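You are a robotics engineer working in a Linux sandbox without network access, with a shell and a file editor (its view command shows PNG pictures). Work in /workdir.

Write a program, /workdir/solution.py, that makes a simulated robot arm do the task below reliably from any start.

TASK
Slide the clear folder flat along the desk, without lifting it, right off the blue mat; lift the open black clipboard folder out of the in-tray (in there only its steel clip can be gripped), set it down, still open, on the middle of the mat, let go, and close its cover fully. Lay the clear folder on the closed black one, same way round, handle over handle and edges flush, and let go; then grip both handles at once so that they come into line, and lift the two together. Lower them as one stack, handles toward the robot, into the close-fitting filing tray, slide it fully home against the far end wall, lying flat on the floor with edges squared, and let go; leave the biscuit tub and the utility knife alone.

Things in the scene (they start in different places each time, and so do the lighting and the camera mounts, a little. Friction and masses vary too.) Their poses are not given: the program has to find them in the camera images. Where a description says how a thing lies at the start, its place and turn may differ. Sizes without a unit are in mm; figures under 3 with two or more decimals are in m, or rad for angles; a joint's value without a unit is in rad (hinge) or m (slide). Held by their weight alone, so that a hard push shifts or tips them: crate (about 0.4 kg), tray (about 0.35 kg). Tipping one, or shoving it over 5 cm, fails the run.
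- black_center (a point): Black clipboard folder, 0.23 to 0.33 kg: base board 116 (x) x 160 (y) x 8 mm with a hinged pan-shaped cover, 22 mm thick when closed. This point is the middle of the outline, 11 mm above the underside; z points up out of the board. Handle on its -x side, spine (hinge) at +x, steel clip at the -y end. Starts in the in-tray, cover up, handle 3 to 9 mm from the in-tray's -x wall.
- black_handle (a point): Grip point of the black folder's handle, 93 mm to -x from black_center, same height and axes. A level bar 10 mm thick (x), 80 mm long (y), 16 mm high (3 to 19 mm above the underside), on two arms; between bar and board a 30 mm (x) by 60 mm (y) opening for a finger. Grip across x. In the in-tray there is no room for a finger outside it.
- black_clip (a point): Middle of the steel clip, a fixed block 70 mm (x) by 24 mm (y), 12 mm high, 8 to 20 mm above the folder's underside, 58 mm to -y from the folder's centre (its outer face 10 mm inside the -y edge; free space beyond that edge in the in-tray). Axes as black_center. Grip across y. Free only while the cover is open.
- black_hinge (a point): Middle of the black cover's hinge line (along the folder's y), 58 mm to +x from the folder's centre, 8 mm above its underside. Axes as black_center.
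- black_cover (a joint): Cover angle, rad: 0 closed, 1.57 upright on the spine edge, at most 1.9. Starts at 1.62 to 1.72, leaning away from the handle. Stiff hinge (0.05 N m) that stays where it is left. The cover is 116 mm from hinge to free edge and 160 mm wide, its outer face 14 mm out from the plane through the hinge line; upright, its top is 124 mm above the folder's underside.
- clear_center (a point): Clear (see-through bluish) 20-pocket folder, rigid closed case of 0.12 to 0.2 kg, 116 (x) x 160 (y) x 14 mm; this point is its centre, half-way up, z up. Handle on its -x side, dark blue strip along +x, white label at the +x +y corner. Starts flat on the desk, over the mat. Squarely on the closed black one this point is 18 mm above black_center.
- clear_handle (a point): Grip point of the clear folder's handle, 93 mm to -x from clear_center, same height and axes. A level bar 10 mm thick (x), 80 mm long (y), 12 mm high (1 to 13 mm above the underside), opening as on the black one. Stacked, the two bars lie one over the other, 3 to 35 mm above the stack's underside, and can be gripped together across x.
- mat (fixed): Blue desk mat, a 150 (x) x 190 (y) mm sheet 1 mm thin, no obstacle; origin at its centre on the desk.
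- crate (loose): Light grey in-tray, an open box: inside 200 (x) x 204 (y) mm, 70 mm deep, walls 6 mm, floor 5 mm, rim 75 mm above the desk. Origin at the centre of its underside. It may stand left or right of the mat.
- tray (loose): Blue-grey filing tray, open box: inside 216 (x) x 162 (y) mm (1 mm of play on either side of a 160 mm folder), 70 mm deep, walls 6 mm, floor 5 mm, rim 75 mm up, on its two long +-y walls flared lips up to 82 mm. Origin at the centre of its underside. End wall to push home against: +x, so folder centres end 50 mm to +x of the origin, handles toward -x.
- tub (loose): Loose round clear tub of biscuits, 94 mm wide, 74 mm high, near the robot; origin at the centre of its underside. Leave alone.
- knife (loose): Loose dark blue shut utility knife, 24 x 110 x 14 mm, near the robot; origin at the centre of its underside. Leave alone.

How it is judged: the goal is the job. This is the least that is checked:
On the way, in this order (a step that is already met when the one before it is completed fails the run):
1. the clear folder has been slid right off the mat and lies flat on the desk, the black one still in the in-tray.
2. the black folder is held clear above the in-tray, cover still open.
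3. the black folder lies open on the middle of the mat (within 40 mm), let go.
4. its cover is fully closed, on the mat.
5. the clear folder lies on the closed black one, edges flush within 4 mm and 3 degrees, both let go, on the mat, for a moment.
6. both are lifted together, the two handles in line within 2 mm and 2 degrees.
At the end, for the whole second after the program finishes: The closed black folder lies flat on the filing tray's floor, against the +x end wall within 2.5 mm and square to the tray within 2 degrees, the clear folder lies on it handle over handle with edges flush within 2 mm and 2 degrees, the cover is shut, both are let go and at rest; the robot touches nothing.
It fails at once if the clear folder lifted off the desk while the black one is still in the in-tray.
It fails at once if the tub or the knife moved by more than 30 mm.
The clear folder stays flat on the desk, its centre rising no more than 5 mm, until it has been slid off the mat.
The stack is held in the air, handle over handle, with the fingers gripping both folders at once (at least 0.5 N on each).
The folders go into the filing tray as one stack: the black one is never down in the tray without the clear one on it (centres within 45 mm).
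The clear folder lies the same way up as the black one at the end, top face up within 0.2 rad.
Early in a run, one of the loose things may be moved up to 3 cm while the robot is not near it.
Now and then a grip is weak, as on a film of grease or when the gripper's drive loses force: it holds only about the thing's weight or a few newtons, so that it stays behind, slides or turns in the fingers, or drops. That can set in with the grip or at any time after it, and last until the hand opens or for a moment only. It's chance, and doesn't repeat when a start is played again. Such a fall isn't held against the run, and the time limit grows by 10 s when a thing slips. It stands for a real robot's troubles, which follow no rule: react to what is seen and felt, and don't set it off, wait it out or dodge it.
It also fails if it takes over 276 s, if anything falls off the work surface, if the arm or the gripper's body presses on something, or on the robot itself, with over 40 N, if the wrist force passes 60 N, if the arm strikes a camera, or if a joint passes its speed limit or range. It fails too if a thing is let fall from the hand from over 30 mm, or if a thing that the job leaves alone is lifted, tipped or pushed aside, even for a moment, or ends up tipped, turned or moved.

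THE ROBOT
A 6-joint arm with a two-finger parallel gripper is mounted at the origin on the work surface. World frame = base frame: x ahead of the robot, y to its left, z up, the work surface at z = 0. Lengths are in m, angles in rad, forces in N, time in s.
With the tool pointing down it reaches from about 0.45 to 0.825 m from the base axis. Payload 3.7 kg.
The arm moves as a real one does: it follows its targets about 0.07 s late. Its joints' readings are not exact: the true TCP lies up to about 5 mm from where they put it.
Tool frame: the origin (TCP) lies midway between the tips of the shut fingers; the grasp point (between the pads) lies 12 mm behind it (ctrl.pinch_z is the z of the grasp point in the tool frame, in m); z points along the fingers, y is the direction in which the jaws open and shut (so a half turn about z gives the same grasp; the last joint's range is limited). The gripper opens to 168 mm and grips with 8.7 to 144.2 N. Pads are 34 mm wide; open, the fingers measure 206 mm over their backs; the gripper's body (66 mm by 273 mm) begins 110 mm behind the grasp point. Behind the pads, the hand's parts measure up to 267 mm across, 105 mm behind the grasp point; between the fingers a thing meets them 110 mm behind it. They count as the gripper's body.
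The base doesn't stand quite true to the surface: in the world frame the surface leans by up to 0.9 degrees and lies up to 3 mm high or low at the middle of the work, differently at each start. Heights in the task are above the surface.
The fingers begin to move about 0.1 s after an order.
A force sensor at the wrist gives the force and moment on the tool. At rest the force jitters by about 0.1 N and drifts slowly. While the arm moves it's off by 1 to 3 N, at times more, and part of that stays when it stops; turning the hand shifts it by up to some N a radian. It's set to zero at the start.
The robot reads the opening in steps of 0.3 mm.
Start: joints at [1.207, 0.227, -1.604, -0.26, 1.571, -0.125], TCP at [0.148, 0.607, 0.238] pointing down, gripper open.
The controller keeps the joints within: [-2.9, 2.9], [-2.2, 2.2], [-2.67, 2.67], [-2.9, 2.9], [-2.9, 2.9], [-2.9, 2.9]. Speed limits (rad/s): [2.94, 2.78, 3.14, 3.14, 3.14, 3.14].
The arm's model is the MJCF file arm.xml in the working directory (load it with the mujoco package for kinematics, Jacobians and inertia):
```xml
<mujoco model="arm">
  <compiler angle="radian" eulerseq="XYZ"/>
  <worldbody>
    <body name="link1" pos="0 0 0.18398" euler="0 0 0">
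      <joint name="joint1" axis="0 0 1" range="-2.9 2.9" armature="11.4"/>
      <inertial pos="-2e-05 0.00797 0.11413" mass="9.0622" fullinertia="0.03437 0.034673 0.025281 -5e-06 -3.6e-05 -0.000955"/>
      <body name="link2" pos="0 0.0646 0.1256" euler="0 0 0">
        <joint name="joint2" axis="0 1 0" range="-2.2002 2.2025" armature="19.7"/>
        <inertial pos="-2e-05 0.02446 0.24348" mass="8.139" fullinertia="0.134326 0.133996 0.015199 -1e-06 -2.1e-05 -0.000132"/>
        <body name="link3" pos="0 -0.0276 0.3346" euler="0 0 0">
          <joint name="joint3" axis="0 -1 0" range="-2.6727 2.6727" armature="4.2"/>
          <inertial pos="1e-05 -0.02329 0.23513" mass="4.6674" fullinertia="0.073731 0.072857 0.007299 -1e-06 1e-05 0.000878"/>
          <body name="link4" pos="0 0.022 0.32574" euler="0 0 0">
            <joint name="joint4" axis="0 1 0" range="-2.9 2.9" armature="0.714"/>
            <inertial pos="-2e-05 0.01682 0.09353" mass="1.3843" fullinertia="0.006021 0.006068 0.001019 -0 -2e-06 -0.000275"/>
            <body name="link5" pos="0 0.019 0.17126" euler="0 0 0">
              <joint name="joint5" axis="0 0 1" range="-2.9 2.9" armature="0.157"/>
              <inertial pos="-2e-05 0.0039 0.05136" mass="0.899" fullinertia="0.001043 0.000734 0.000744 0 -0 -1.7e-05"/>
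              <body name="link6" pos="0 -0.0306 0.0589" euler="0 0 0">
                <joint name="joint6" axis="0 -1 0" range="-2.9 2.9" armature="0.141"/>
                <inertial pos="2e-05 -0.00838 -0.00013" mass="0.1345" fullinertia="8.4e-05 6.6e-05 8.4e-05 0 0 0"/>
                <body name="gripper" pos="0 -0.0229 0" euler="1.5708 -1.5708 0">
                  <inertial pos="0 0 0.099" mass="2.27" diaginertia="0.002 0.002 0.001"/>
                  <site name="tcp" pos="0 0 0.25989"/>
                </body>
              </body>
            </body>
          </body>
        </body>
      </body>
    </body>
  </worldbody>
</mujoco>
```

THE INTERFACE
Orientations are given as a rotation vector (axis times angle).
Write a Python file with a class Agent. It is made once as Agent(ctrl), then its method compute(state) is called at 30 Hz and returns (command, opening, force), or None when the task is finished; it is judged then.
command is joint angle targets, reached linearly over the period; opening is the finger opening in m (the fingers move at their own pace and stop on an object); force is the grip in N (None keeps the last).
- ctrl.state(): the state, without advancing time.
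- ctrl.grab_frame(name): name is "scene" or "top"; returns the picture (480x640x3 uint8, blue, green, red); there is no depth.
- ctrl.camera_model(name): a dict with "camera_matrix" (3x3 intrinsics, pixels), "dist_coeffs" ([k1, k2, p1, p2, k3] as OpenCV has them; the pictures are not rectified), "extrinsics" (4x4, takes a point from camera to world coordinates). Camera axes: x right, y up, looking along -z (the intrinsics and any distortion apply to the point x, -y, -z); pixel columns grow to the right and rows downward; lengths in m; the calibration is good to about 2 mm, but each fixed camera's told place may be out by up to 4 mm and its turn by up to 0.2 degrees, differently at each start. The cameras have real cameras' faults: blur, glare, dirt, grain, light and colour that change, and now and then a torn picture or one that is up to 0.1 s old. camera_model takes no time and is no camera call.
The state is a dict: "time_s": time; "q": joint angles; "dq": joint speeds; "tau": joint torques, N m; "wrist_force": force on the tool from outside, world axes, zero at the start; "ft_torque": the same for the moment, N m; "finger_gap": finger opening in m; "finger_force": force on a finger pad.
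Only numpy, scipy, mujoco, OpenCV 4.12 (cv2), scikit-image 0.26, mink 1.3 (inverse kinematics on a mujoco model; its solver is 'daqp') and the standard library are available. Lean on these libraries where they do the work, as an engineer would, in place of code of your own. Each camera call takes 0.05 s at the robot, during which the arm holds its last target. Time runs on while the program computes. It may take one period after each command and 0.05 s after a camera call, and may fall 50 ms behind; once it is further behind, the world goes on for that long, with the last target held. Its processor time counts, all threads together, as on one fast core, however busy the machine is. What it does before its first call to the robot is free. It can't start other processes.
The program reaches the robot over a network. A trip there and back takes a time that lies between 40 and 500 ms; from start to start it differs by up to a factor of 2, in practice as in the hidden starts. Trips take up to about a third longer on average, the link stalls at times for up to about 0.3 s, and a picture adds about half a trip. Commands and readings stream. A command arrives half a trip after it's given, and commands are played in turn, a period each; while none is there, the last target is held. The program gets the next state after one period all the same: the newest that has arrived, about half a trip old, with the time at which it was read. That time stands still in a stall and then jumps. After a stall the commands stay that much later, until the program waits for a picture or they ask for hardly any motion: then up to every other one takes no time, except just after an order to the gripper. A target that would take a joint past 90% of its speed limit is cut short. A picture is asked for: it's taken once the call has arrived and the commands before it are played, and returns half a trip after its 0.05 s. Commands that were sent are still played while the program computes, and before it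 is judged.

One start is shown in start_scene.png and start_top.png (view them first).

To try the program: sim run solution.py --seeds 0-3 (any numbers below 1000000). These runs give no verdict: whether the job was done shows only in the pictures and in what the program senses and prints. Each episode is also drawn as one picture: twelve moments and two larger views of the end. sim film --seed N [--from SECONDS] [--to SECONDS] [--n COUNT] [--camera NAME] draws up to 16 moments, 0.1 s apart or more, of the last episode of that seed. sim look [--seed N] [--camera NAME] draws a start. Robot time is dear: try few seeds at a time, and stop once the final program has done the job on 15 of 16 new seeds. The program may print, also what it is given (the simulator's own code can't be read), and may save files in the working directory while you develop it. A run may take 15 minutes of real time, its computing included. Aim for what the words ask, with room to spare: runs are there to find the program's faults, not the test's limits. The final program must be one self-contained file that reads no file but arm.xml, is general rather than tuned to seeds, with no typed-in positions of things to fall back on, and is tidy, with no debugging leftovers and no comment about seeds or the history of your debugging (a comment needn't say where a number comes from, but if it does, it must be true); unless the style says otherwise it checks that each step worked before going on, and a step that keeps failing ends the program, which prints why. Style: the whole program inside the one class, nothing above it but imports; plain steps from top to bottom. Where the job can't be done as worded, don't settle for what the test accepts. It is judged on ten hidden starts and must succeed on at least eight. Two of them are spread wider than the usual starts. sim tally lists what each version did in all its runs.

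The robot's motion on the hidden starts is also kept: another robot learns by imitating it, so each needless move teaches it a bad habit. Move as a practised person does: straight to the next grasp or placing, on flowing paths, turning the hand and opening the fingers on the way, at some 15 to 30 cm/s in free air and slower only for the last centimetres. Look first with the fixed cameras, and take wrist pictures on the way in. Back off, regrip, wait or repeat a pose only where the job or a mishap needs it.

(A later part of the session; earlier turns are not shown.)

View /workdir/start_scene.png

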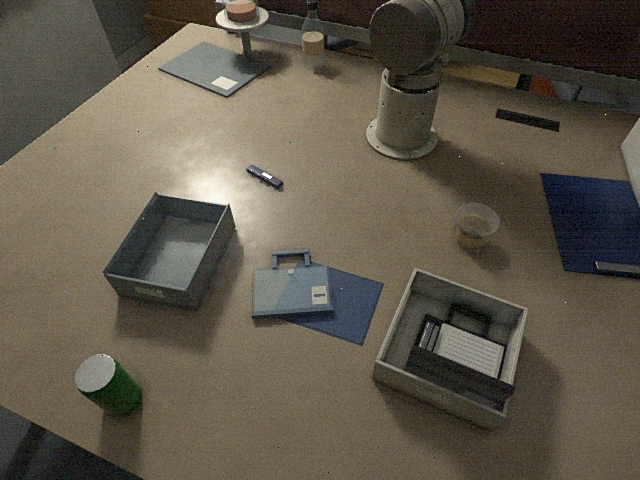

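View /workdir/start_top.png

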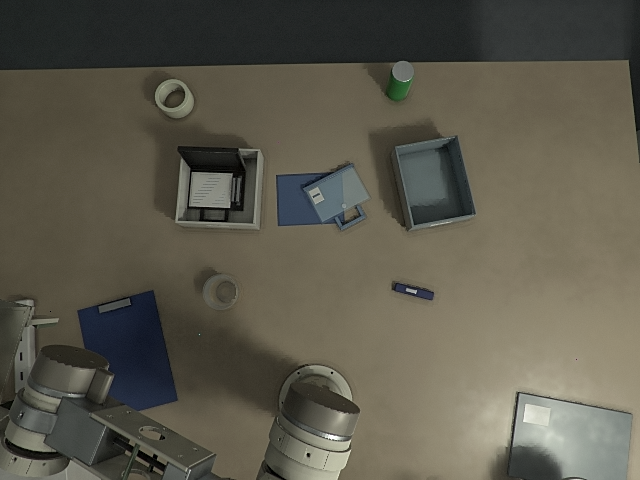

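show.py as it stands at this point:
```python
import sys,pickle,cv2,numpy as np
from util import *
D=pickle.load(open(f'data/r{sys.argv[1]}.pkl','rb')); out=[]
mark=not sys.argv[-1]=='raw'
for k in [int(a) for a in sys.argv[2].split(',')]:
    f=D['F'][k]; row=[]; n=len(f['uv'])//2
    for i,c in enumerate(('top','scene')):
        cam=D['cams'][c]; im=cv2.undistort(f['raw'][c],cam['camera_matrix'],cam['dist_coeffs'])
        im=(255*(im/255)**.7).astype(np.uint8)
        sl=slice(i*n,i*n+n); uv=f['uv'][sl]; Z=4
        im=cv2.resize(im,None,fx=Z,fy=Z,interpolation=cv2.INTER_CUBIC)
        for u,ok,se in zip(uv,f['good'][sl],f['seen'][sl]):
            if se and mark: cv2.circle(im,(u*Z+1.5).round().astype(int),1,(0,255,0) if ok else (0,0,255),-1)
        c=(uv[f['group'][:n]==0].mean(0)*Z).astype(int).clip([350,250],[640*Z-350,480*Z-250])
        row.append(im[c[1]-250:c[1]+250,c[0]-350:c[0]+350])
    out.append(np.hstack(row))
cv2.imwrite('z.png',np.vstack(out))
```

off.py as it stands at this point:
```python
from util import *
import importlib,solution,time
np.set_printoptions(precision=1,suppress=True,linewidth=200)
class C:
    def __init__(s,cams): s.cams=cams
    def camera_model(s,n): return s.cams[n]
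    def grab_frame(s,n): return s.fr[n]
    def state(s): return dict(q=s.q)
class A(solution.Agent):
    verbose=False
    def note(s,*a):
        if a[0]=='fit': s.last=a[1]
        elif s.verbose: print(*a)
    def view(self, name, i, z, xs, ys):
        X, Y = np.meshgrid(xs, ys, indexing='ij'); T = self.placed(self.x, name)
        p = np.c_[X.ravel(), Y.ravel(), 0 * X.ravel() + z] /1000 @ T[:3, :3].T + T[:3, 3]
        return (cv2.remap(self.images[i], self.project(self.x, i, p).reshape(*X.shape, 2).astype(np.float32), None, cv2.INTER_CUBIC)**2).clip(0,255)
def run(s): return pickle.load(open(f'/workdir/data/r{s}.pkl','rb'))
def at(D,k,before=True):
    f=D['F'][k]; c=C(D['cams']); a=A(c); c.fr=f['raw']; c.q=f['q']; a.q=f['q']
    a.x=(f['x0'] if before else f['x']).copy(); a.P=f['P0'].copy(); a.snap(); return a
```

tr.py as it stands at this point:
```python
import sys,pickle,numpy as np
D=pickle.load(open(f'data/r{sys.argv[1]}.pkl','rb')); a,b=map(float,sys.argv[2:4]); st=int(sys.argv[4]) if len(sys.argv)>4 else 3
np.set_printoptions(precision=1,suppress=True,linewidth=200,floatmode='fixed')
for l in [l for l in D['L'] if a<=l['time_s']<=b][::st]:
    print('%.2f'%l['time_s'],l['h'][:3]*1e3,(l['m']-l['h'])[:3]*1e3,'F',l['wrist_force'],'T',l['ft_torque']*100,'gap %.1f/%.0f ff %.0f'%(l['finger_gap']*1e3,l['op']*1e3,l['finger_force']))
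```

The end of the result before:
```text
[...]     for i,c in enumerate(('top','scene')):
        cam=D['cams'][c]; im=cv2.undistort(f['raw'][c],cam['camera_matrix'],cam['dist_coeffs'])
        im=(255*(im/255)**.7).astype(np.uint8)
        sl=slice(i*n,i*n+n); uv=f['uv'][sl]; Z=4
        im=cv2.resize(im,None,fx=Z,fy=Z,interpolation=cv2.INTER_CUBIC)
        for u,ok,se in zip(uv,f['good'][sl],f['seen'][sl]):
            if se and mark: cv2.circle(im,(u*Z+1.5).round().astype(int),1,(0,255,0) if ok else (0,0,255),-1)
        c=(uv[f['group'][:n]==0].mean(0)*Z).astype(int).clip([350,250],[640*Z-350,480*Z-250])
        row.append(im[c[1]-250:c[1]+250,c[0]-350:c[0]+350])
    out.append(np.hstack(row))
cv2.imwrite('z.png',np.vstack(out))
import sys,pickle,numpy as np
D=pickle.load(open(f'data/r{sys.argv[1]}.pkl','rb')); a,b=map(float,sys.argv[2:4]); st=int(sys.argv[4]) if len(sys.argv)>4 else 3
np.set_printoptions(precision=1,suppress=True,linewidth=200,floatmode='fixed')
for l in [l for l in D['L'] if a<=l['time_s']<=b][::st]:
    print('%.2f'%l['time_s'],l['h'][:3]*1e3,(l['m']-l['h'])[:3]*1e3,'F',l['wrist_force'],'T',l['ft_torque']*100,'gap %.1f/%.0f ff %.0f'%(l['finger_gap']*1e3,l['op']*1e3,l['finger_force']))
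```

```bash
cd /workdir && python show.py 12 16 && cat > t7.py <<'E'
from off import *
D=run(12)
a=at(D,15); 
print(a.pose('clear')*1000, a.pose('black')*1000)
x0,P0=a.x.copy(),a.P.copy()
c=np.r_[a.pose('clear')[:2],0.012,0,0,a.pose('clear')[5]]
for sp in [(0.02,0.02,0.012,0.35,0,0.2),(0.02,0.02,0.012,0,0.35,0.2),(0.02,0.02,0.012,0.35,0.35,0.15)]:
    a.x,a.P=x0.copy(),P0.copy(); t=time.time()
    m=a.find('clear',c,sp); print(m,a.pose('clear')*1000,time.time()-t)
    for _ in range(2):
        a.expect('clear',a.pose('clear'),a.LEANING); q=a.fit('clear'); print('  ',q,a.pose('clear')*1000)
E
python t7.py
```

View /workdir/z.png

```text
[656.3  -6.5   8.9   0.    0.   18.8] [545.9  -4.7   0.   -0.1  -0.   -2.1]
0.8090805253450759 [654.5  -6.9   6.1   4.8  67.8   9.6] 0.017303943634033203
   {'clear': np.float64(0.6493506493506493)} [655.7  -6.7   8.  -12.6  59.6   2.4]
   {'clear': np.float64(0.6363636363636364)} [656.1  -6.7   8.6 -18.7  51.6   2.7]
0.8634756031309568 [652.3  -5.9  10.6   6.3 187.2  -9.8] 0.017728805541992188
   {'clear': np.float64(0.8246753246753247)} [650.6  -6.2   9.7   7.8 217.4 -11.7]
   {'clear': np.float64(0.8116883116883117)} [650.6  -6.2   9.7   8.3 222.4 -11.8]
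0.8511838490454768 [651.2  -5.7  12.3  50.2 217.3  -7.9] 0.033574581146240234
   {'clear': np.float64(0.8116883116883117)} [650.8  -5.9  10.   23.3 224.1 -11.1]
   {'clear': np.float64(0.8116883116883117)} [650.6  -6.1   9.8  12.5 223.9 -11.7]
```

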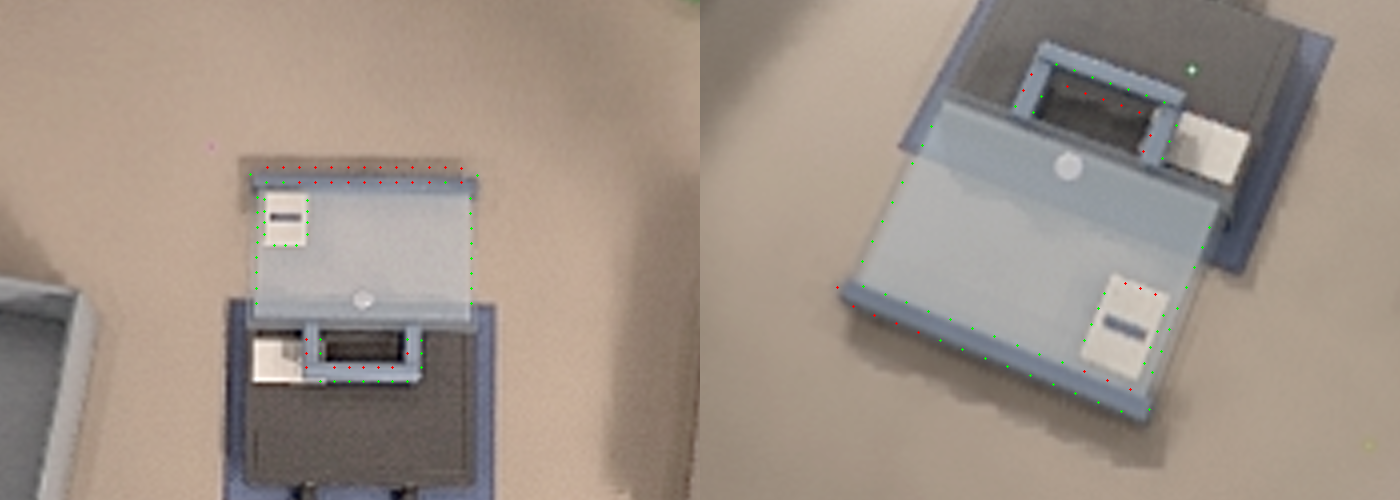

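```bash
cd /workdir && python tr.py 10 28.3 29.6 1; echo; python tr.py 10 35.9 37.2 1; python - <<'E'
import pickle,glob,numpy as np
for s in range(13):
    try: D=pickle.load(open(f'/workdir/data/r{s}.pkl','rb'))
    except: continue
    L=D['L']; firm=False; out=[]
    for l in L:
        if l['op']>0: firm=False
        elif l['finger_force']>.9*l['frc']: firm=True
        elif firm and l['finger_force']<.8*l['frc']: out.append((round(l['time_s'],2),round(l['finger_force']),round(l['finger_gap']*1e3,1)))
    print(s,out[:14])
E
```

```text
28.30 [685.5  11.2   3.0] [ 0.1 -0.0  0.2] F [ 1.7 -1.0 -2.8] T [ -3.4 -83.2   4.0] gap 10.1/0 ff 4
28.32 [685.5  11.2   3.0] [ 0.1 -0.0  0.3] F [ 0.1 -0.5 -0.4] T [ 2.3  1.7 -2.7] gap 9.3/0 ff 70
28.36 [685.5  11.2   3.0] [ 0.1 -0.0  0.3] F [ 0.0 -0.2 -0.7] T [ 1.3 -0.8 -3.2] gap 9.3/0 ff 70
28.40 [685.5  11.2   3.0] [ 0.1 -0.0  0.2] F [-0.1 -0.3 -0.6] T [-4.3  1.8 -3.0] gap 9.3/0 ff 70
28.43 [685.5  11.2   3.2] [ 0.1 -0.0  0.1] F [-0.3 -0.4 -0.2] T [-3.6  6.8 -3.7] gap 9.3/0 ff 70
28.45 [685.5  11.2   3.6] [ 0.1 -0.0 -0.3] F [-0.7 -0.5  0.9] T [-1.9 19.4 -3.0] gap 9.3/0 ff 70
28.50 [685.4  11.3   4.4] [ 0.1 -0.0 -1.2] F [-0.1  0.1  0.3] T [8.9 0.9 3.0] gap 9.3/0 ff 39
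28.53 [685.2  11.3   5.7] [ 0.3 -0.1 -2.5] F [ 0.2 -0.0  0.9] T [ 5.0 -6.9  1.4] gap 9.8/0 ff 17
28.56 [684.7  11.3   7.7] [ 0.8 -0.1 -4.5] F [-0.7 -0.0  1.5] T [ 6.9 18.1  2.1] gap 9.8/0 ff 14
28.60 [683.7  11.4  10.3] [ 1.9 -0.2 -7.1] F [-0.2 -0.3  1.3] T [3.8 7.7 2.5] gap 9.8/0 ff 12
28.63 [681.9  11.5  13.5] [  3.6  -0.3 -10.3] F [-0.2 -0.2  1.3] T [3.4 4.1 1.8] gap 9.8/0 ff 12
28.66 [679.2  11.8  17.1] [  6.3  -0.6 -14.0] F [-0.2 -0.2  1.2] T [3.6 3.8 1.7] gap 9.8/0 ff 12
28.69 [675.6  12.1  21.2] [ 10.0  -0.9 -18.0] F [ 0.4 -0.1  0.5] T [  1.3 -11.3   2.0] gap 9.8/0 ff 12
28.73 [670.8  12.5  25.3] [ 14.6  -1.2 -22.1] F [ 0.6 -0.2 -1.2] T [  1.2 -13.1  -0.2] gap 9.8/0 ff 12
28.77 [665.0  13.0  29.4] [ 19.8  -1.7 -25.9] F [ 0.7 -0.5 -2.3] T [ -0.8 -14.7  -0.2] gap 9.8/0 ff 12
28.79 [658.2  13.5  33.2] [ 26.0  -2.2 -29.0] F [ 1.1 -0.4 -2.7] T [ -1.1 -16.9  -1.4] gap 9.8/0 ff 12
28.83 [650.6  14.2  36.4] [ 32.3  -2.7 -30.4] F [ 1.6 -0.5 -2.5] T [ -1.4 -18.8  -1.4] gap 9.8/0 ff 12
28.86 [642.4  14.9  39.1] [ 39.3  -3.2 -31.4] F [ 1.9 -0.8 -2.8] T [ -1.1 -23.2  -0.8] gap 9.8/0 ff 12
28.90 [633.7  15.6  41.2] [ 45.3  -3.7 -29.6] F [ 2.7 -0.6 -1.8] T [ -2.4 -33.1  -0.6] gap 9.8/0 ff 12
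28.93 [624.8  16.4  42.7] [ 52.1  -4.2 -28.3] F [ 2.6 -0.7 -1.7] T [ -2.7 -37.4  -1.9] gap 9.6/0 ff 12
28.97 [615.7  17.1  43.8] [ 56.4  -4.4 -24.0] F [ 2.2 -0.3 -0.8] T [ -1.7 -21.6  -0.6] gap 7.3/0 ff 0
28.99 [607.5  17.8  44.5] [ 61.1  -4.7 -21.2] F [ 3.3 -0.4  0.8] T [ -2.4 -35.6  -0.4] gap 4.4/0 ff 0
29.02 [600.1  18.4  44.8] [ 62.6  -4.7 -17.1] F [ 3.0 -0.2 -1.4] T [ -1.1 -23.6  -0.8] gap 2.1/0 ff 0
29.06 [593.7  19.0  45.0] [ 62.4  -4.6 -13.0] F [ 2.3 -0.7 -1.1] T [  0.5 -21.3  -1.6] gap 1.0/0 ff 0
29.09 [588.1  19.4  45.2] [60.6 -4.3 -9.1] F [ 1.6 -0.9  0.1] T [  0.7 -17.8  -0.6] gap 0.5/0 ff 0
29.13 [583.5  19.8  45.2] [55.2 -3.8 -4.9] F [ 2.1 -0.3  0.5] T [  0.4 -12.6  -1.0] gap 0.5/0 ff 0
29.17 [579.7  20.1  45.3] [50.4 -3.4 -2.2] F [ 1.3 -0.3  1.0] T [ 0.4 -7.5 -1.2] gap 0.5/0 ff 0
29.20 [577.0  20.4  45.3] [44.4 -2.8 -0.3] F [-1.1 -0.0  1.2] T [ 1.5  3.4 -1.4] gap 0.5/0 ff 0
29.23 [575.1  20.5  45.3] [37.5 -2.3  1.0] F [-2.0 -0.0  0.5] T [ 3.1 16.2 -0.9] gap 0.5/0 ff 0
29.27 [574.2  20.6  45.3] [30.4 -1.6  1.9] F [-2.5  0.2  0.3] T [ 3.1 22.0 -0.9] gap 0.5/0 ff 0
29.30 [574.2  20.6  45.3] [23.3 -1.0  2.5] F [-2.8  0.1  0.0] T [ 3.4 24.3 -0.9] gap 0.5/0 ff 0
29.33 [574.2  20.6  45.3] [17.1 -0.5  2.8] F [-2.8  0.3  0.1] T [ 3.2 24.2 -0.4] gap 0.5/0 ff 0
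29.37 [574.2  20.6  45.3] [11.9 -0.1  2.9] F [-2.3  0.1  0.2] T [ 3.1 23.1 -0.7] gap 0.5/0 ff 0
29.39 [574.2  20.6  45.3] [8.7 0.2 2.8] F [-1.7 -0.0 -0.1] T [ 2.9 23.3 -0.8] gap 0.5/0 ff 0
29.43 [574.2  20.6  45.3] [5.1 0.5 2.7] F [-1.0  0.3  0.2] T [ 3.2 23.5 -0.7] gap 0.5/0 ff 0
29.46 [574.2  20.6  45.3] [2.5 0.7 2.5] F [-1.6  0.1 -0.4] T [ 4.9 25.1 -0.6] gap 0.5/0 ff 0
29.49 [574.2  20.6  45.3] [0.8 0.8 2.4] F [-1.6  0.3  0.2] T [ 4.4 25.6 -0.4] gap 0.5/0 ff 0
29.53 [574.2  20.6  45.3] [0.2 0.8 2.1] F [-0.9 -0.1 -0.3] T [ 3.7 13.4 -0.4] gap 0.5/0 ff 0
29.57 [574.2  20.6  45.3] [0.2 0.7 1.8] F [-0.1 -0.2  1.0] T [ 1.7 -1.0 -0.8] gap 0.5/0 ff 0
29.60 [574.2  20.6  45.3] [0.1 0.6 1.2] F [ 0.1 -0.5  0.4] T [ 1.4 -3.6 -1.0] gap 0.5/0 ff 0

35.90 [672.6  12.5   3.0] [0.2 0.1 0.3] F [ 0.1 -0.4  0.1] T [ 0.7 -1.9 -1.0] gap 17.6/0 ff 0
35.92 [672.6  12.5   3.0] [0.2 0.1 0.3] F [-0.0 -0.4 -0.0] T [ 0.8 -1.9 -0.6] gap 14.5/0 ff 0
35.97 [672.6  12.5   3.0] [0.2 0.1 0.3] F [-0.0  1.5 -1.0] T [ 21.0  11.3 -15.6] gap 9.6/0 ff 71
35.99 [672.6  12.5   3.0] [0.2 0.1 0.3] F [ 0.3 -0.9  0.5] T [-10.8  -9.5  -3.9] gap 9.3/0 ff 70
36.03 [672.6  12.5   3.0] [0.2 0.1 0.3] F [-0.0 -0.7  0.9] T [-10.1   2.1  -3.4] gap 9.1/0 ff 70
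36.07 [672.6  12.5   3.2] [0.2 0.1 0.1] F [-0.2 -0.6  1.4] T [-8.6  6.7 -3.7] gap 9.1/0 ff 70
36.09 [672.6  12.5   3.6] [ 0.2  0.1 -0.3] F [-0.6 -0.7  1.7] T [-8.1 16.5 -3.9] gap 9.1/0 ff 70
36.13 [672.5  12.5   4.4] [ 0.2  0.1 -1.1] F [ 0.3 -0.3  0.2] T [ 3.7 -5.3  1.1] gap 9.1/0 ff 70
36.15 [672.3  12.5   5.8] [ 0.4  0.1 -2.5] F [ 0.2 -0.6  0.1] T [-3.2 -1.7  0.5] gap 9.3/0 ff 46
36.20 [671.9  12.5   7.8] [ 0.9  0.1 -4.5] F [-1.0 -0.4  2.6] T [-3.5 29.2  0.6] gap 9.6/0 ff 33
36.23 [670.9  12.6  10.5] [ 1.9 -0.0 -7.2] F [-1.1 -0.4  2.9] T [-0.2 31.6  0.0] gap 9.6/0 ff 32
36.26 [669.2  12.7  13.9] [  3.5  -0.2 -10.6] F [-1.1 -0.4  3.0] T [-0.2 32.4  0.5] gap 9.6/0 ff 31
36.29 [666.7  13.0  17.8] [  6.0  -0.3 -14.6] F [-1.2 -0.4  3.0] T [-0.2 32.5  0.1] gap 9.6/0 ff 31
36.33 [663.2  13.3  22.1] [  9.5  -0.7 -18.8] F [ 1.1 -0.4  0.2] T [ -2.2 -23.4  -0.3] gap 9.6/0 ff 31
36.36 [658.6  13.6  26.5] [ 13.8  -1.0 -23.2] F [ 0.9 -0.3 -1.1] T [ -0.9 -15.8  -1.2] gap 9.6/0 ff 31
36.40 [653.0  14.1  30.7] [ 18.6  -1.4 -27.1] F [ 1.1 -0.2 -2.5] T [ -1.0 -14.9  -0.8] gap 9.6/0 ff 31
36.43 [646.4  14.7  34.6] [ 24.3  -1.8 -29.9] F [ 1.5 -0.8 -3.3] T [ -0.6 -14.4  -1.3] gap 9.6/0 ff 31
36.46 [638.9  15.3  37.8] [ 30.8  -2.4 -31.9] F [ 1.6 -0.8 -3.6] T [ -1.6 -15.5  -1.2] gap 9.6/0 ff 31
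36.50 [630.8  16.0  40.4] [ 36.8  -2.8 -31.3] F [ 1.0 -0.2 -4.0] T [ -1.0 -16.1  -1.8] gap 9.6/0 ff 31
36.53 [622.2  16.7  42.3] [ 43.1  -3.3 -29.6] F [ 1.5 -0.7 -2.5] T [ -0.1 -15.1  -1.4] gap 9.6/0 ff 31
36.57 [613.3  17.4  43.6] [ 49.0  -3.7 -26.6] F [ 2.7  0.0 -2.2] T [ -1.6 -34.5  -0.8] gap 9.3/0 ff 31
36.59 [604.2  18.2  44.4] [ 55.3  -4.2 -23.9] F [ 2.9 -0.8 -1.9] T [ -1.5 -37.9  -1.0] gap 9.1/0 ff 31
36.63 [596.0  18.9  44.9] [ 57.7  -4.4 -18.2] F [ 3.8 -1.1  1.0] T [ -0.8 -36.5  -1.1] gap 5.2/0 ff 0
36.67 [588.6  19.5  45.1] [ 59.0  -4.5 -13.8] F [ 2.8 -0.8  0.9] T [ -0.4 -22.4  -1.0] gap 2.6/0 ff 0
36.70 [582.1  20.1  45.2] [58.7 -4.5 -9.5] F [ 2.4 -0.8  1.4] T [ -0.5 -18.7  -0.0] gap 1.3/0 ff 0
36.73 [576.5  20.5  45.3] [56.7 -4.3 -5.9] F [ 0.9 -0.8  2.3] T [ -0.4 -16.4  -0.8] gap 0.5/0 ff 0
36.77 [571.9  20.9  45.3] [53.3 -4.0 -2.9] F [ 1.6 -1.4  1.8] T [  0.2 -12.3  -0.5] gap 0.5/0 ff 0
36.78 [568.2  21.2  45.3] [52.8 -3.9 -1.7] F [ 1.1 -0.4  1.4] T [-0.3 -9.9 -0.8] gap 0.5/0 ff 0
36.83 [565.4  21.5  45.3] [44.5 -3.3  0.5] F [-0.3 -0.6  1.0] T [ 1.7  2.9 -0.4] gap 0.5/0 ff 0
36.87 [563.5  21.6  45.3] [35.5 -2.5  1.6] F [-1.7  0.1  1.0] T [ 2.7 17.6 -0.8] gap 0.5/0 ff 0
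36.90 [562.6  21.7  45.3] [28.5 -1.9  2.1] F [-2.5  0.2  0.1] T [ 3.1 23.1 -0.7] gap 0.5/0 ff 0
36.93 [562.6  21.7  45.3] [21.5 -1.3  2.3] F [-2.7  0.1  0.4] T [ 3.4 25.2 -0.2] gap 0.5/0 ff 0
36.95 [562.6  21.7  45.3] [18.4 -1.0  2.4] F [-2.5 -0.1  0.6] T [ 4.1 25.8 -0.6] gap 0.5/0 ff 0
36.99 [562.6  21.7  45.3] [11.7 -0.4  2.5] F [-2.2 -0.1 -0.1] T [ 3.3 23.4 -1.0] gap 0.5/0 ff 0
37.03 [562.6  21.7  45.3] [6.5 0.0 2.4] F [-1.4 -1.0 -0.2] T [ 3.1 23.0  0.3] gap 0.5/0 ff 0
37.06 [562.6  21.7  45.3] [4.1 0.2 2.3] F [-1.6 -0.7 -0.2] T [ 3.5 23.3 -0.2] gap 0.5/0 ff 0
37.10 [562.6  21.7  45.3] [1.3 0.5 2.1] F [-1.8 -0.5  0.0] T [ 3.4 24.8 -0.1] gap 0.5/0 ff 0
37.13 [562.6  21.7  45.3] [0.3 0.5 2.0] F [-2.0 -0.4  0.3] T [ 3.0 23.1 -0.5] gap 0.5/0 ff 0
37.17 [562.6  21.7  45.3] [0.1 0.5 1.9] F [-1.0 -0.2 -0.2] T [ 2.9 10.0 -1.3] gap 0.5/0 ff 0
37.19 [562.6  21.7  45.3] [0.1 0.4 1.6] F [ 0.0 -0.5  0.8] T [ 2.2 -1.7 -1.2] gap 0.5/0 ff 0
0 [(15.79, 34, 23.8)]
1 []
2 []
3 [(33.09, 82, 9.6), (33.12, 26, 9.8), (33.17, 8, 9.8), (33.17, 7, 9.8), (33.23, 6, 10.1), (33.27, 6, 10.1), (33.29, 6, 10.1), (33.33, 6, 10.1), (33.36, 6, 10.1), (33.38, 6, 10.1)]
4 [(7.17, 7, 9.8), (7.2, 5, 9.8), (7.23, 4, 9.8), (7.27, 4, 9.8), (7.3, 4, 9.8), (7.33, 4, 9.8), (7.37, 4, 9.8), (7.4, 4, 9.8), (7.42, 4, 9.8), (7.45, 4, 9.8), (7.49, 4, 9.8), (7.53, 4, 9.8), (7.57, 4, 9.8), (7.6, 4, 9.8)]
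5 [(17.18, 36, 23.8), (17.2, 28, 23.8)]
6 []
7 [(15.18, 0, 15.3), (15.21, 0, 7.5), (15.22, 0, 6.5), (15.22, 0, 6.5), (15.31, 0, 1.0), (15.32, 0, 0.8), (15.37, 0, 0.5), (15.4, 0, 0.5), (15.44, 0, 0.5), (15.47, 0, 0.5), (15.51, 0, 0.5), (15.54, 0, 0.5), (15.57, 0, 0.5), (15.6, 0, 0.5)]
8 []
9 [(16.3, 10, 23.8), (16.34, 10, 23.8), (16.38, 10, 23.8), (16.4, 0, 24.6), (16.43, 0, 26.2), (16.48, 0, 26.9), (16.51, 0, 27.2), (16.54, 0, 27.5), (16.57, 0, 27.5), (16.61, 0, 27.5), (16.63, 0, 27.5), (16.68, 0, 27.5), (16.71, 0, 27.5), (16.73, 0, 27.5)]
10 [(28.5, 39, 9.3), (28.53, 17, 9.8), (28.56, 14, 9.8), (28.6, 12, 9.8), (28.63, 12, 9.8), (28.66, 12, 9.8), (28.69, 12, 9.8), (28.73, 12, 9.8), (28.77, 12, 9.8), (28.79, 12, 9.8), (28.83, 12, 9.8), (28.86, 12, 9.8), (28.9, 12, 9.8), (28.93, 12, 9.6)]
11 []
12 [(30.16, 9, 10.1), (30.2, 9, 10.4), (30.23, 0, 10.9), (30.27, 0, 12.2), (30.3, 0, 12.7), (30.32, 0, 12.9), (30.37, 0, 13.2), (30.4, 0, 13.2), (30.43, 0, 13.2), (30.47, 0, 13.2), (30.5, 0, 13.2), (30.52, 0, 13.2), (30.57, 0, 13.2), (30.6, 0, 13.2)]
```

```bash
cd /workdir && python tr.py 3 32.85 33.9 1; echo; python tr.py 3 35 40.5 4; echo;  python tr.py 5 17.0 17.5 1; python - <<'E'
import pickle,numpy as np
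np.set_printoptions(precision=1,suppress=True)
for s in (3,4,9,10,11):
    D=pickle.load(open(f'/workdir/data/r{s}.pkl','rb'))
    print(s,[(round(t,1),a) for t,_,a in D['N'] if a[0] in('held','end')])
E
```

```bash
cd /workdir && cat > t8.py <<'E'
from off import *
for s in (3,4,9,10,11):
    D=run(s)
    ks=[k for k,f in enumerate(D['F']) if f['names']==('clear','tray') and f['x'][42]>0.1]
    for k in ks:
        a=at(D,k); h=a.here(a.q_seen)
        q=a.fit('clear','tray'); l=a.within('clear',h)*1000
        a=at(D,k); a.expect('clear',a.pose('clear'),a.LEANING); q2=a.fit('clear','tray'); 
        print(s,k,'%.2f'%q['clear'],l,'%.2f'%q2['clear'],a.within('clear',h)*1000, np.sqrt(np.diag(a.P)[40:46])*1000)
E
python t8.py
```

```text
32.86 [455.8  18.2   6.0] [-0.1 -0.0 -0.1] F [-0.9 -1.1 -0.1] T [-1.3  4.2 -0.3] gap 16.8/0 ff 0
32.89 [455.8  18.2   6.0] [-0.0 -0.0 -0.0] F [-0.9 -1.3 -0.2] T [-1.3  3.8 -0.3] gap 12.4/0 ff 0
32.92 [455.8  18.2   6.0] [-0.0 -0.0 -0.0] F [-0.2 -1.6 -1.4] T [-3.7 -3.5  0.7] gap 9.6/0 ff 110
32.96 [455.8  18.2   6.0] [-0.0 -0.0 -0.0] F [-1.2 -1.1 -1.7] T [ 0.4 18.8  0.3] gap 9.6/0 ff 110
33.00 [455.8  18.2   6.0] [-0.0 -0.0 -0.1] F [-1.0 -1.2 -1.8] T [ 0.5 11.8 -0.2] gap 9.6/0 ff 110
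33.03 [455.8  18.2   6.2] [-0.0 -0.0 -0.2] F [-1.0 -1.2 -2.0] T [-0.4 10.5 -0.0] gap 9.6/0 ff 110
33.06 [455.8  18.2   6.6] [-0.0 -0.0 -0.6] F [-0.9 -1.1 -1.9] T [ 0.2 10.9 -0.3] gap 9.6/0 ff 110
33.09 [455.8  18.2   7.4] [-0.0 -0.1 -1.4] F [-0.6 -1.1 -2.2] T [0.2 2.6 0.7] gap 9.6/0 ff 82
33.12 [455.8  18.4   8.8] [-0.1 -0.2 -2.8] F [-0.7 -1.1 -1.8] T [-0.4  0.8  0.2] gap 9.8/0 ff 26
33.17 [455.9  18.8  10.8] [-0.1 -0.7 -4.9] F [-0.9 -1.0 -0.6] T [1.2 9.5 0.4] gap 9.8/0 ff 8
33.17 [456.0  19.7  13.6] [-0.2 -1.6 -7.6] F [-0.9 -1.1 -0.6] T [1.7 9.5 0.9] gap 9.8/0 ff 7
33.23 [456.2  21.3  17.1] [ -0.4  -3.2 -11.2] F [-1.1 -1.0 -0.7] T [ 1.3 15.1  0.6] gap 10.1/0 ff 6
33.27 [456.5  23.6  21.3] [ -0.7  -5.5 -15.3] F [-1.4 -1.1 -0.8] T [ 0.2 24.2 -0.4] gap 10.1/0 ff 6
33.29 [456.9  26.9  26.1] [ -1.1  -8.8 -19.9] F [-0.3 -1.3 -0.8] T [-2.6 -7.8 -0.1] gap 10.1/0 ff 6
33.33 [457.5  31.1  31.4] [ -1.7 -12.9 -24.9] F [ 0.1 -1.5 -0.7] T [ -2.4 -17.1  -0.6] gap 10.1/0 ff 6
33.36 [458.1  36.1  36.9] [ -2.8 -17.9 -30.1] F [ 0.2 -1.9 -1.0] T [ -3.8 -18.8  -0.8] gap 10.1/0 ff 6
33.38 [458.9  42.0  42.5] [ -3.9 -23.7 -35.5] F [-0.1 -1.9 -1.6] T [ -7.0 -16.9  -0.9] gap 10.1/0 ff 6
33.42 [459.7  48.5  48.2] [ -5.8 -29.7 -39.4] F [ 0.2 -3.1 -4.4] T [-23.8  -3.6  -3.0] gap 9.6/0 ff 110
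33.46 [460.6  55.4  53.8] [ -7.5 -35.8 -43.2] F [-0.8 -3.2 -6.1] T [-23.6  41.7  -3.0] gap 9.6/0 ff 110
33.49 [461.5  62.7  59.4] [ -9.2 -41.7 -46.1] F [-2.3 -3.7 -7.4] T [-24.9  66.9  -2.7] gap 9.6/0 ff 110
33.52 [462.5  70.1  65.0] [-10.3 -46.9 -47.9] F [-1.5 -3.9 -5.5] T [-26.8  57.2  -3.0] gap 9.6/0 ff 110
33.57 [463.4  77.5  70.6] [-10.6 -50.6 -47.3] F [-0.9 -4.4 -5.5] T [-33.4  57.7  -4.2] gap 9.6/0 ff 110
33.59 [464.4  84.9  76.2] [-10.9 -55.1 -48.6] F [-1.2 -4.7 -5.9] T [-33.8  51.8  -4.4] gap 9.6/0 ff 110
33.62 [465.3  92.3  81.7] [-10.5 -57.8 -47.9] F [-0.2 -3.4 -5.8] T [-32.3  48.6  -4.1] gap 9.6/0 ff 110
33.67 [466.3  99.8  87.2] [ -9.6 -58.0 -45.2] F [ 0.4 -2.8 -5.3] T [-26.1  43.4  -3.6] gap 9.6/0 ff 110
33.69 [467.3 107.3  92.5] [ -9.3 -60.5 -45.5] F [ 0.0 -1.6 -4.7] T [-20.6  41.5  -3.1] gap 9.6/0 ff 110
33.73 [468.2 115.0  97.6] [ -8.8 -61.0 -44.1] F [ 0.8 -1.8 -3.9] T [-13.4  37.5  -2.3] gap 9.6/0 ff 110
33.77 [469.2 122.7 102.2] [ -8.1 -59.4 -40.9] F [ 0.8 -2.1 -3.2] T [-4.9 37.4 -1.2] gap 9.6/0 ff 110
33.79 [470.3 130.7 106.3] [ -8.2 -61.5 -40.5] F [-0.4 -1.0 -4.2] T [-1.1 37.6 -0.4] gap 9.6/0 ff 110
33.83 [471.3 138.9 109.8] [ -8.3 -61.9 -38.3] F [-1.0  0.3 -3.6] T [ 3.0 39.9 -0.1] gap 9.6/0 ff 110
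33.87 [472.4 147.3 112.6] [ -8.3 -60.6 -34.2] F [-1.2  0.4 -4.2] T [ 6.5 43.5 -0.1] gap 9.6/0 ff 110
33.90 [473.5 155.9 114.7] [ -8.6 -61.6 -30.8] F [-1.1 -0.6 -4.9] T [ 3.8 45.8  0.1] gap 9.6/0 ff 110

35.02 [496.9 337.8 100.0] [-1.7 -0.0 -0.4] F [-0.6 -0.7 -6.1] T [ 6.7 42.2 -0.3] gap 9.6/0 ff 110
35.87 [497.4 338.6  99.8] [-0.1 -0.1  0.2] F [-0.8 -1.2 -4.3] T [ 5.0 43.3  0.2] gap 9.6/0 ff 110
36.02 [497.4 338.4  97.7] [-0.1  0.1  2.2] F [-0.9 -1.2 -4.3] T [ 4.8 43.7  0.3] gap 9.6/0 ff 110
36.15 [497.3 338.0  93.5] [0.3 0.6 6.3] F [-1.1 -1.2 -4.3] T [ 3.5 46.0 -0.4] gap 9.6/0 ff 110
36.27 [497.3 337.8  88.9] [1.0 1.1 9.8] F [-0.7 -0.7 -3.4] T [ 6.4 39.7  0.2] gap 9.6/0 ff 110
36.42 [497.3 337.7  84.8] [0.3 0.6 8.8] F [-1.1 -1.4 -4.3] T [ 3.8 44.4 -0.4] gap 9.6/0 ff 110
36.55 [497.3 337.7  80.8] [-0.3  0.2  7.3] F [-1.0 -1.2 -4.7] T [ 4.8 44.9 -0.2] gap 9.6/0 ff 110
36.68 [497.3 337.7  76.8] [-0.2  0.2  7.4] F [-1.2 -0.8 -4.2] T [ 5.2 43.4  0.6] gap 9.6/0 ff 110
36.82 [497.3 337.7  72.8] [-0.1  0.3  7.7] F [-1.0 -1.4 -4.1] T [-0.8 44.4 -0.8] gap 9.6/0 ff 110
36.94 [497.3 337.7  68.8] [-0.1  0.3  8.0] F [-0.5 -1.2 -4.2] T [ 5.7 44.4  0.3] gap 9.6/0 ff 110
37.07 [497.3 337.7  64.8] [-0.1  0.1  8.2] F [-0.8 -1.5 -4.3] T [ 5.3 44.1  0.1] gap 9.6/0 ff 110
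37.21 [497.3 337.7  60.8] [-0.0  0.0  8.0] F [-0.7 -0.9 -4.4] T [ 4.7 43.9 -0.4] gap 9.6/0 ff 110
37.33 [497.3 337.7  55.7] [ 0.0 -0.0  9.5] F [-0.5 -1.0 -4.1] T [ 4.5 44.2 -0.2] gap 9.6/0 ff 110
37.48 [497.3 337.7  48.3] [ 0.1  0.0 12.2] F [-0.5 -1.3 -4.0] T [ 5.4 44.0 -0.0] gap 9.6/0 ff 110
37.61 [497.3 337.7  39.2] [ 0.3  0.1 16.8] F [-1.1 -2.1 -3.8] T [-10.3  45.2  -2.6] gap 9.6/0 ff 110
37.73 [497.3 337.7  30.0] [ 0.4  0.1 19.7] F [-0.9 -1.6 -3.7] T [-2.1 43.6 -1.7] gap 9.6/0 ff 110
37.88 [497.3 337.7  22.2] [-0.1 -0.1 16.7] F [-1.3 -1.4 -4.6] T [ 5.4 44.1 -0.4] gap 9.6/0 ff 110
38.02 [497.3 337.7  17.1] [-0.3 -0.2 11.6] F [-0.4 -1.4 -4.3] T [ 6.3 44.9 -0.1] gap 9.6/0 ff 110
38.13 [497.6 337.7  13.9] [-0.8 -0.2  7.8] F [-0.8 -1.0 -5.1] T [ 5.7 44.1  0.1] gap 9.6/0 ff 110
38.28 [499.2 337.5  12.2] [-2.2  0.1  4.0] F [-1.1 -1.3 -4.4] T [ 4.6 45.5 -0.1] gap 9.6/0 ff 110
38.42 [502.2 337.1  11.8] [-4.6  0.6  1.9] F [-4.4 -1.2  5.4] T [-9.8 78.8 -2.0] gap 9.6/0 ff 110
38.54 [505.5 336.6  11.8] [-5.5  1.4  1.7] F [-4.4 -2.3 10.5] T [-41.7  86.2  -6.9] gap 9.6/0 ff 110
38.67 [508.7 336.2  11.8] [-5.5  1.6  1.7] F [-3.8 -1.7  8.6] T [-35.0  74.0  -6.4] gap 9.6/0 ff 110
38.81 [511.1 335.8  11.8] [-4.4  1.4  1.8] F [-3.3 -1.1  7.1] T [-20.2  63.2  -4.0] gap 9.6/0 ff 110
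38.95 [512.0 335.7  11.8] [-1.8  1.1  1.8] F [-3.4 -1.0  7.3] T [-16.5  61.1  -3.3] gap 9.6/0 ff 110
39.08 [512.1 335.7  11.8] [0.4 0.8 1.8] F [-3.6 -0.8  8.6] T [-13.8  82.5  -0.8] gap 9.6/0 ff 110
39.21 [512.1 335.7  11.8] [1.3 0.6 1.8] F [-3.7 -0.8  8.5] T [-13.7  83.9  -0.9] gap 9.6/22 ff 110
39.34 [512.1 335.7  11.8] [1.4 0.6 1.8] F [-3.6 -0.7  8.4] T [-12.9  79.0  -1.7] gap 9.6/22 ff 110
39.48 [512.1 335.7  12.0] [1.3 0.5 1.5] F [-1.5 -0.9 -0.8] T [ 0.2 13.3  0.0] gap 11.4/22 ff 0
39.61 [512.1 335.7  16.8] [ 0.6  0.2 -4.2] F [-1.1 -1.1  0.1] T [-1.9  6.3 -0.4] gap 21.0/22 ff 0
39.75 [512.1 335.7  33.3] [  0.0  -0.1 -21.3] F [-0.9 -1.1  0.0] T [-0.0  3.1 -0.8] gap 22.0/22 ff 0
39.88 [512.1 335.7  58.5] [ -1.8  -1.1 -44.0] F [-1.5 -1.0 -2.5] T [-1.9  5.6 -0.9] gap 22.0/22 ff 0
40.01 [512.1 335.7  85.2] [ -2.0  -1.2 -55.2] F [-1.2 -1.0 -1.2] T [-0.9  4.8 -0.1] gap 22.0/22 ff 0
40.15 [512.1 335.7 111.4] [ -0.4  -0.6 -51.9] F [-1.1 -2.1  0.1] T [-0.3  3.9 -0.3] gap 22.0/22 ff 0
40.27 [512.1 335.7 132.1] [  0.5  -0.3 -45.7] F [-1.1 -0.2  0.3] T [-0.9  4.2 -0.8] gap 22.0/22 ff 0
40.41 [512.1 335.7 140.8] [  0.6  -0.3 -28.0] F [-1.2 -1.1  0.5] T [-1.8  6.4 -0.1] gap 22.0/22 ff 0

17.01 [568.3 -33.4  49.5] [ -3.3 -10.7  61.1] F [3.8 2.7 0.7] T [ 16.1 -18.4  -4.0] gap 23.6/0 ff 80
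17.04 [568.3 -33.4  44.1] [-1.6 -5.9 63.5] F [ 2.7  2.4 -0.4] T [ 17.2 -15.2  -3.7] gap 23.6/0 ff 80
17.08 [568.3 -33.4  39.3] [ 0.3 -1.8 63.5] F [3.3 1.9 0.1] T [ 13.0 -22.2  -4.6] gap 23.6/0 ff 80
17.12 [568.3 -33.4  35.1] [ 1.3  0.4 62.8] F [ 3.3  1.0 -0.8] T [  7.4 -20.9  -4.1] gap 23.6/0 ff 80
17.15 [568.3 -33.4  31.6] [ 1.8  1.6 60.5] F [ 3.6  0.5 -0.6] T [  2.3 -18.6  -4.7] gap 23.6/0 ff 80
17.18 [568.3 -33.4  28.8] [ 1.8  2.1 57.0] F [ 3.3  0.3 -1.3] T [  0.5 -15.0  -4.6] gap 23.8/0 ff 36
17.20 [568.3 -33.4  26.4] [ 1.7  2.1 56.0] F [ 2.6 -0.4 -1.2] T [ -4.8 -12.3  -4.7] gap 23.8/0 ff 28
17.25 [568.3 -33.4  24.5] [ 1.1  2.0 47.2] F [ 2.6 -0.6 -1.3] T [-15.3  -7.5  -5.3] gap 22.8/0 ff 80
17.28 [568.3 -33.4  22.9] [ 0.7  1.9 41.7] F [ 1.9 -1.0 -2.4] T [-24.4  -4.3  -4.1] gap 22.8/0 ff 80
17.31 [568.3 -33.4  21.5] [ 0.4  1.8 37.9] F [ 1.7 -1.8 -1.9] T [-22.7  -7.6  -4.6] gap 22.8/0 ff 80
17.33 [568.3 -33.4  20.2] [ 0.1  1.7 34.1] F [ 1.9 -1.1 -2.1] T [-23.2  -8.5  -4.6] gap 22.8/0 ff 80
17.38 [568.3 -33.4  19.0] [-0.4  1.6 27.5] F [ 1.7 -0.9 -2.7] T [-25.8  -9.0  -4.7] gap 22.8/0 ff 80
17.42 [568.3 -33.4  17.8] [-0.9  1.6 21.6] F [ 1.5 -0.7 -3.7] T [-24.6  -8.9  -4.8] gap 22.8/0 ff 80
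17.44 [568.3 -33.4  16.7] [-1.2  1.6 18.9] F [ 1.5 -0.4 -3.9] T [-24.4  -9.0  -4.5] gap 22.8/0 ff 80
17.48 [568.3 -33.4  15.8] [-1.5  1.6 14.6] F [ 1.7 -1.3 -4.5] T [-24.2  -8.4  -4.9] gap 22.8/0 ff 80
3 [(35.6, ('held', array([  -95.4,     2.1,   -16. ,    -0.6,     1.2, -1573.6]), np.float64(3.964965316917346))), (41.2, ('end', array([50.1, -0.3, 27. , -0.1, -0. ,  5.2])))]
4 [(34.7, ('held', array([  -94.1,    -0.1,   -16.3,    -0.1,     0.4, -1568.6]), np.float64(3.834232639156449))), (40.2, ('end', array([49.8, -0.9, 27. ,  0.2,  0. , -8.5])))]
9 [(46.2, ('held', array([ -93.3,    2.6,  -15.7,   -0.5,   -0.6, 1571.5]), np.float64(3.6012220391912972))), (51.7, ('end', array([50.1, -2.2, 27. , -0.1, -0.1,  0.8])))]
10 [(96.7, ('held', array([ -94.6,   -1.4,  -16.8,    1. ,   -0.6, 1575.6]), np.float64(3.9069297492373067))), (102.2, ('end', array([49.5,  0.3, 27. ,  0.2, -0.1, -8.2])))]
11 [(35.5, ('held', array([  -93.9,    -0.1,   -15.9,    -0.2,    -0. , -1565. ]), np.float64(4.172976227827005))), (41.0, ('end', array([50.1, -1. , 27. ,  0.2,  0. , -7.6])))]
```

```text
3 13 0.78 [  -95.1     1.8   -15.5     0.1     1.6 -1574.4] 0.73 [  -94.1     2.2   -14.      2.3    14.8 -1577.9] [ 0.9  0.7  1.  12.5  9.2  6.3]
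4 13 0.74 [  -93.9     0.2   -16.1     0.2     0.3 -1568.1] 0.80 [  -93.6    -0.6   -15.9     2.6   -14.4 -1564.3] [ 0.8  0.9  0.8 10.1  9.2  6.4]
9 21 0.66 [ -93.3    2.   -15.3   -1.2   -0.5 1570.6] 0.67 [ -92.     3.   -14.    -7.7  -16.6 1563.9] [ 0.7  0.7  0.8 13.9  9.9  6.9]
10 46 0.81 [ -94.4   -0.8  -16.3    0.5   -0.  1576.6] 0.84 [ -94.1   -1.9  -16.5   -1.7   20.2 1583.7] [0.7 0.7 0.7 8.7 9.3 6.5]
11 13 0.79 [  -93.9     0.3   -15.6     0.5    -0.1 -1564.2] 0.80 [  -93.8    -0.    -15.1    -1.4    -8.5 -1563.9] [ 0.8  0.8  0.8 11.7  9.8  6.3]
```

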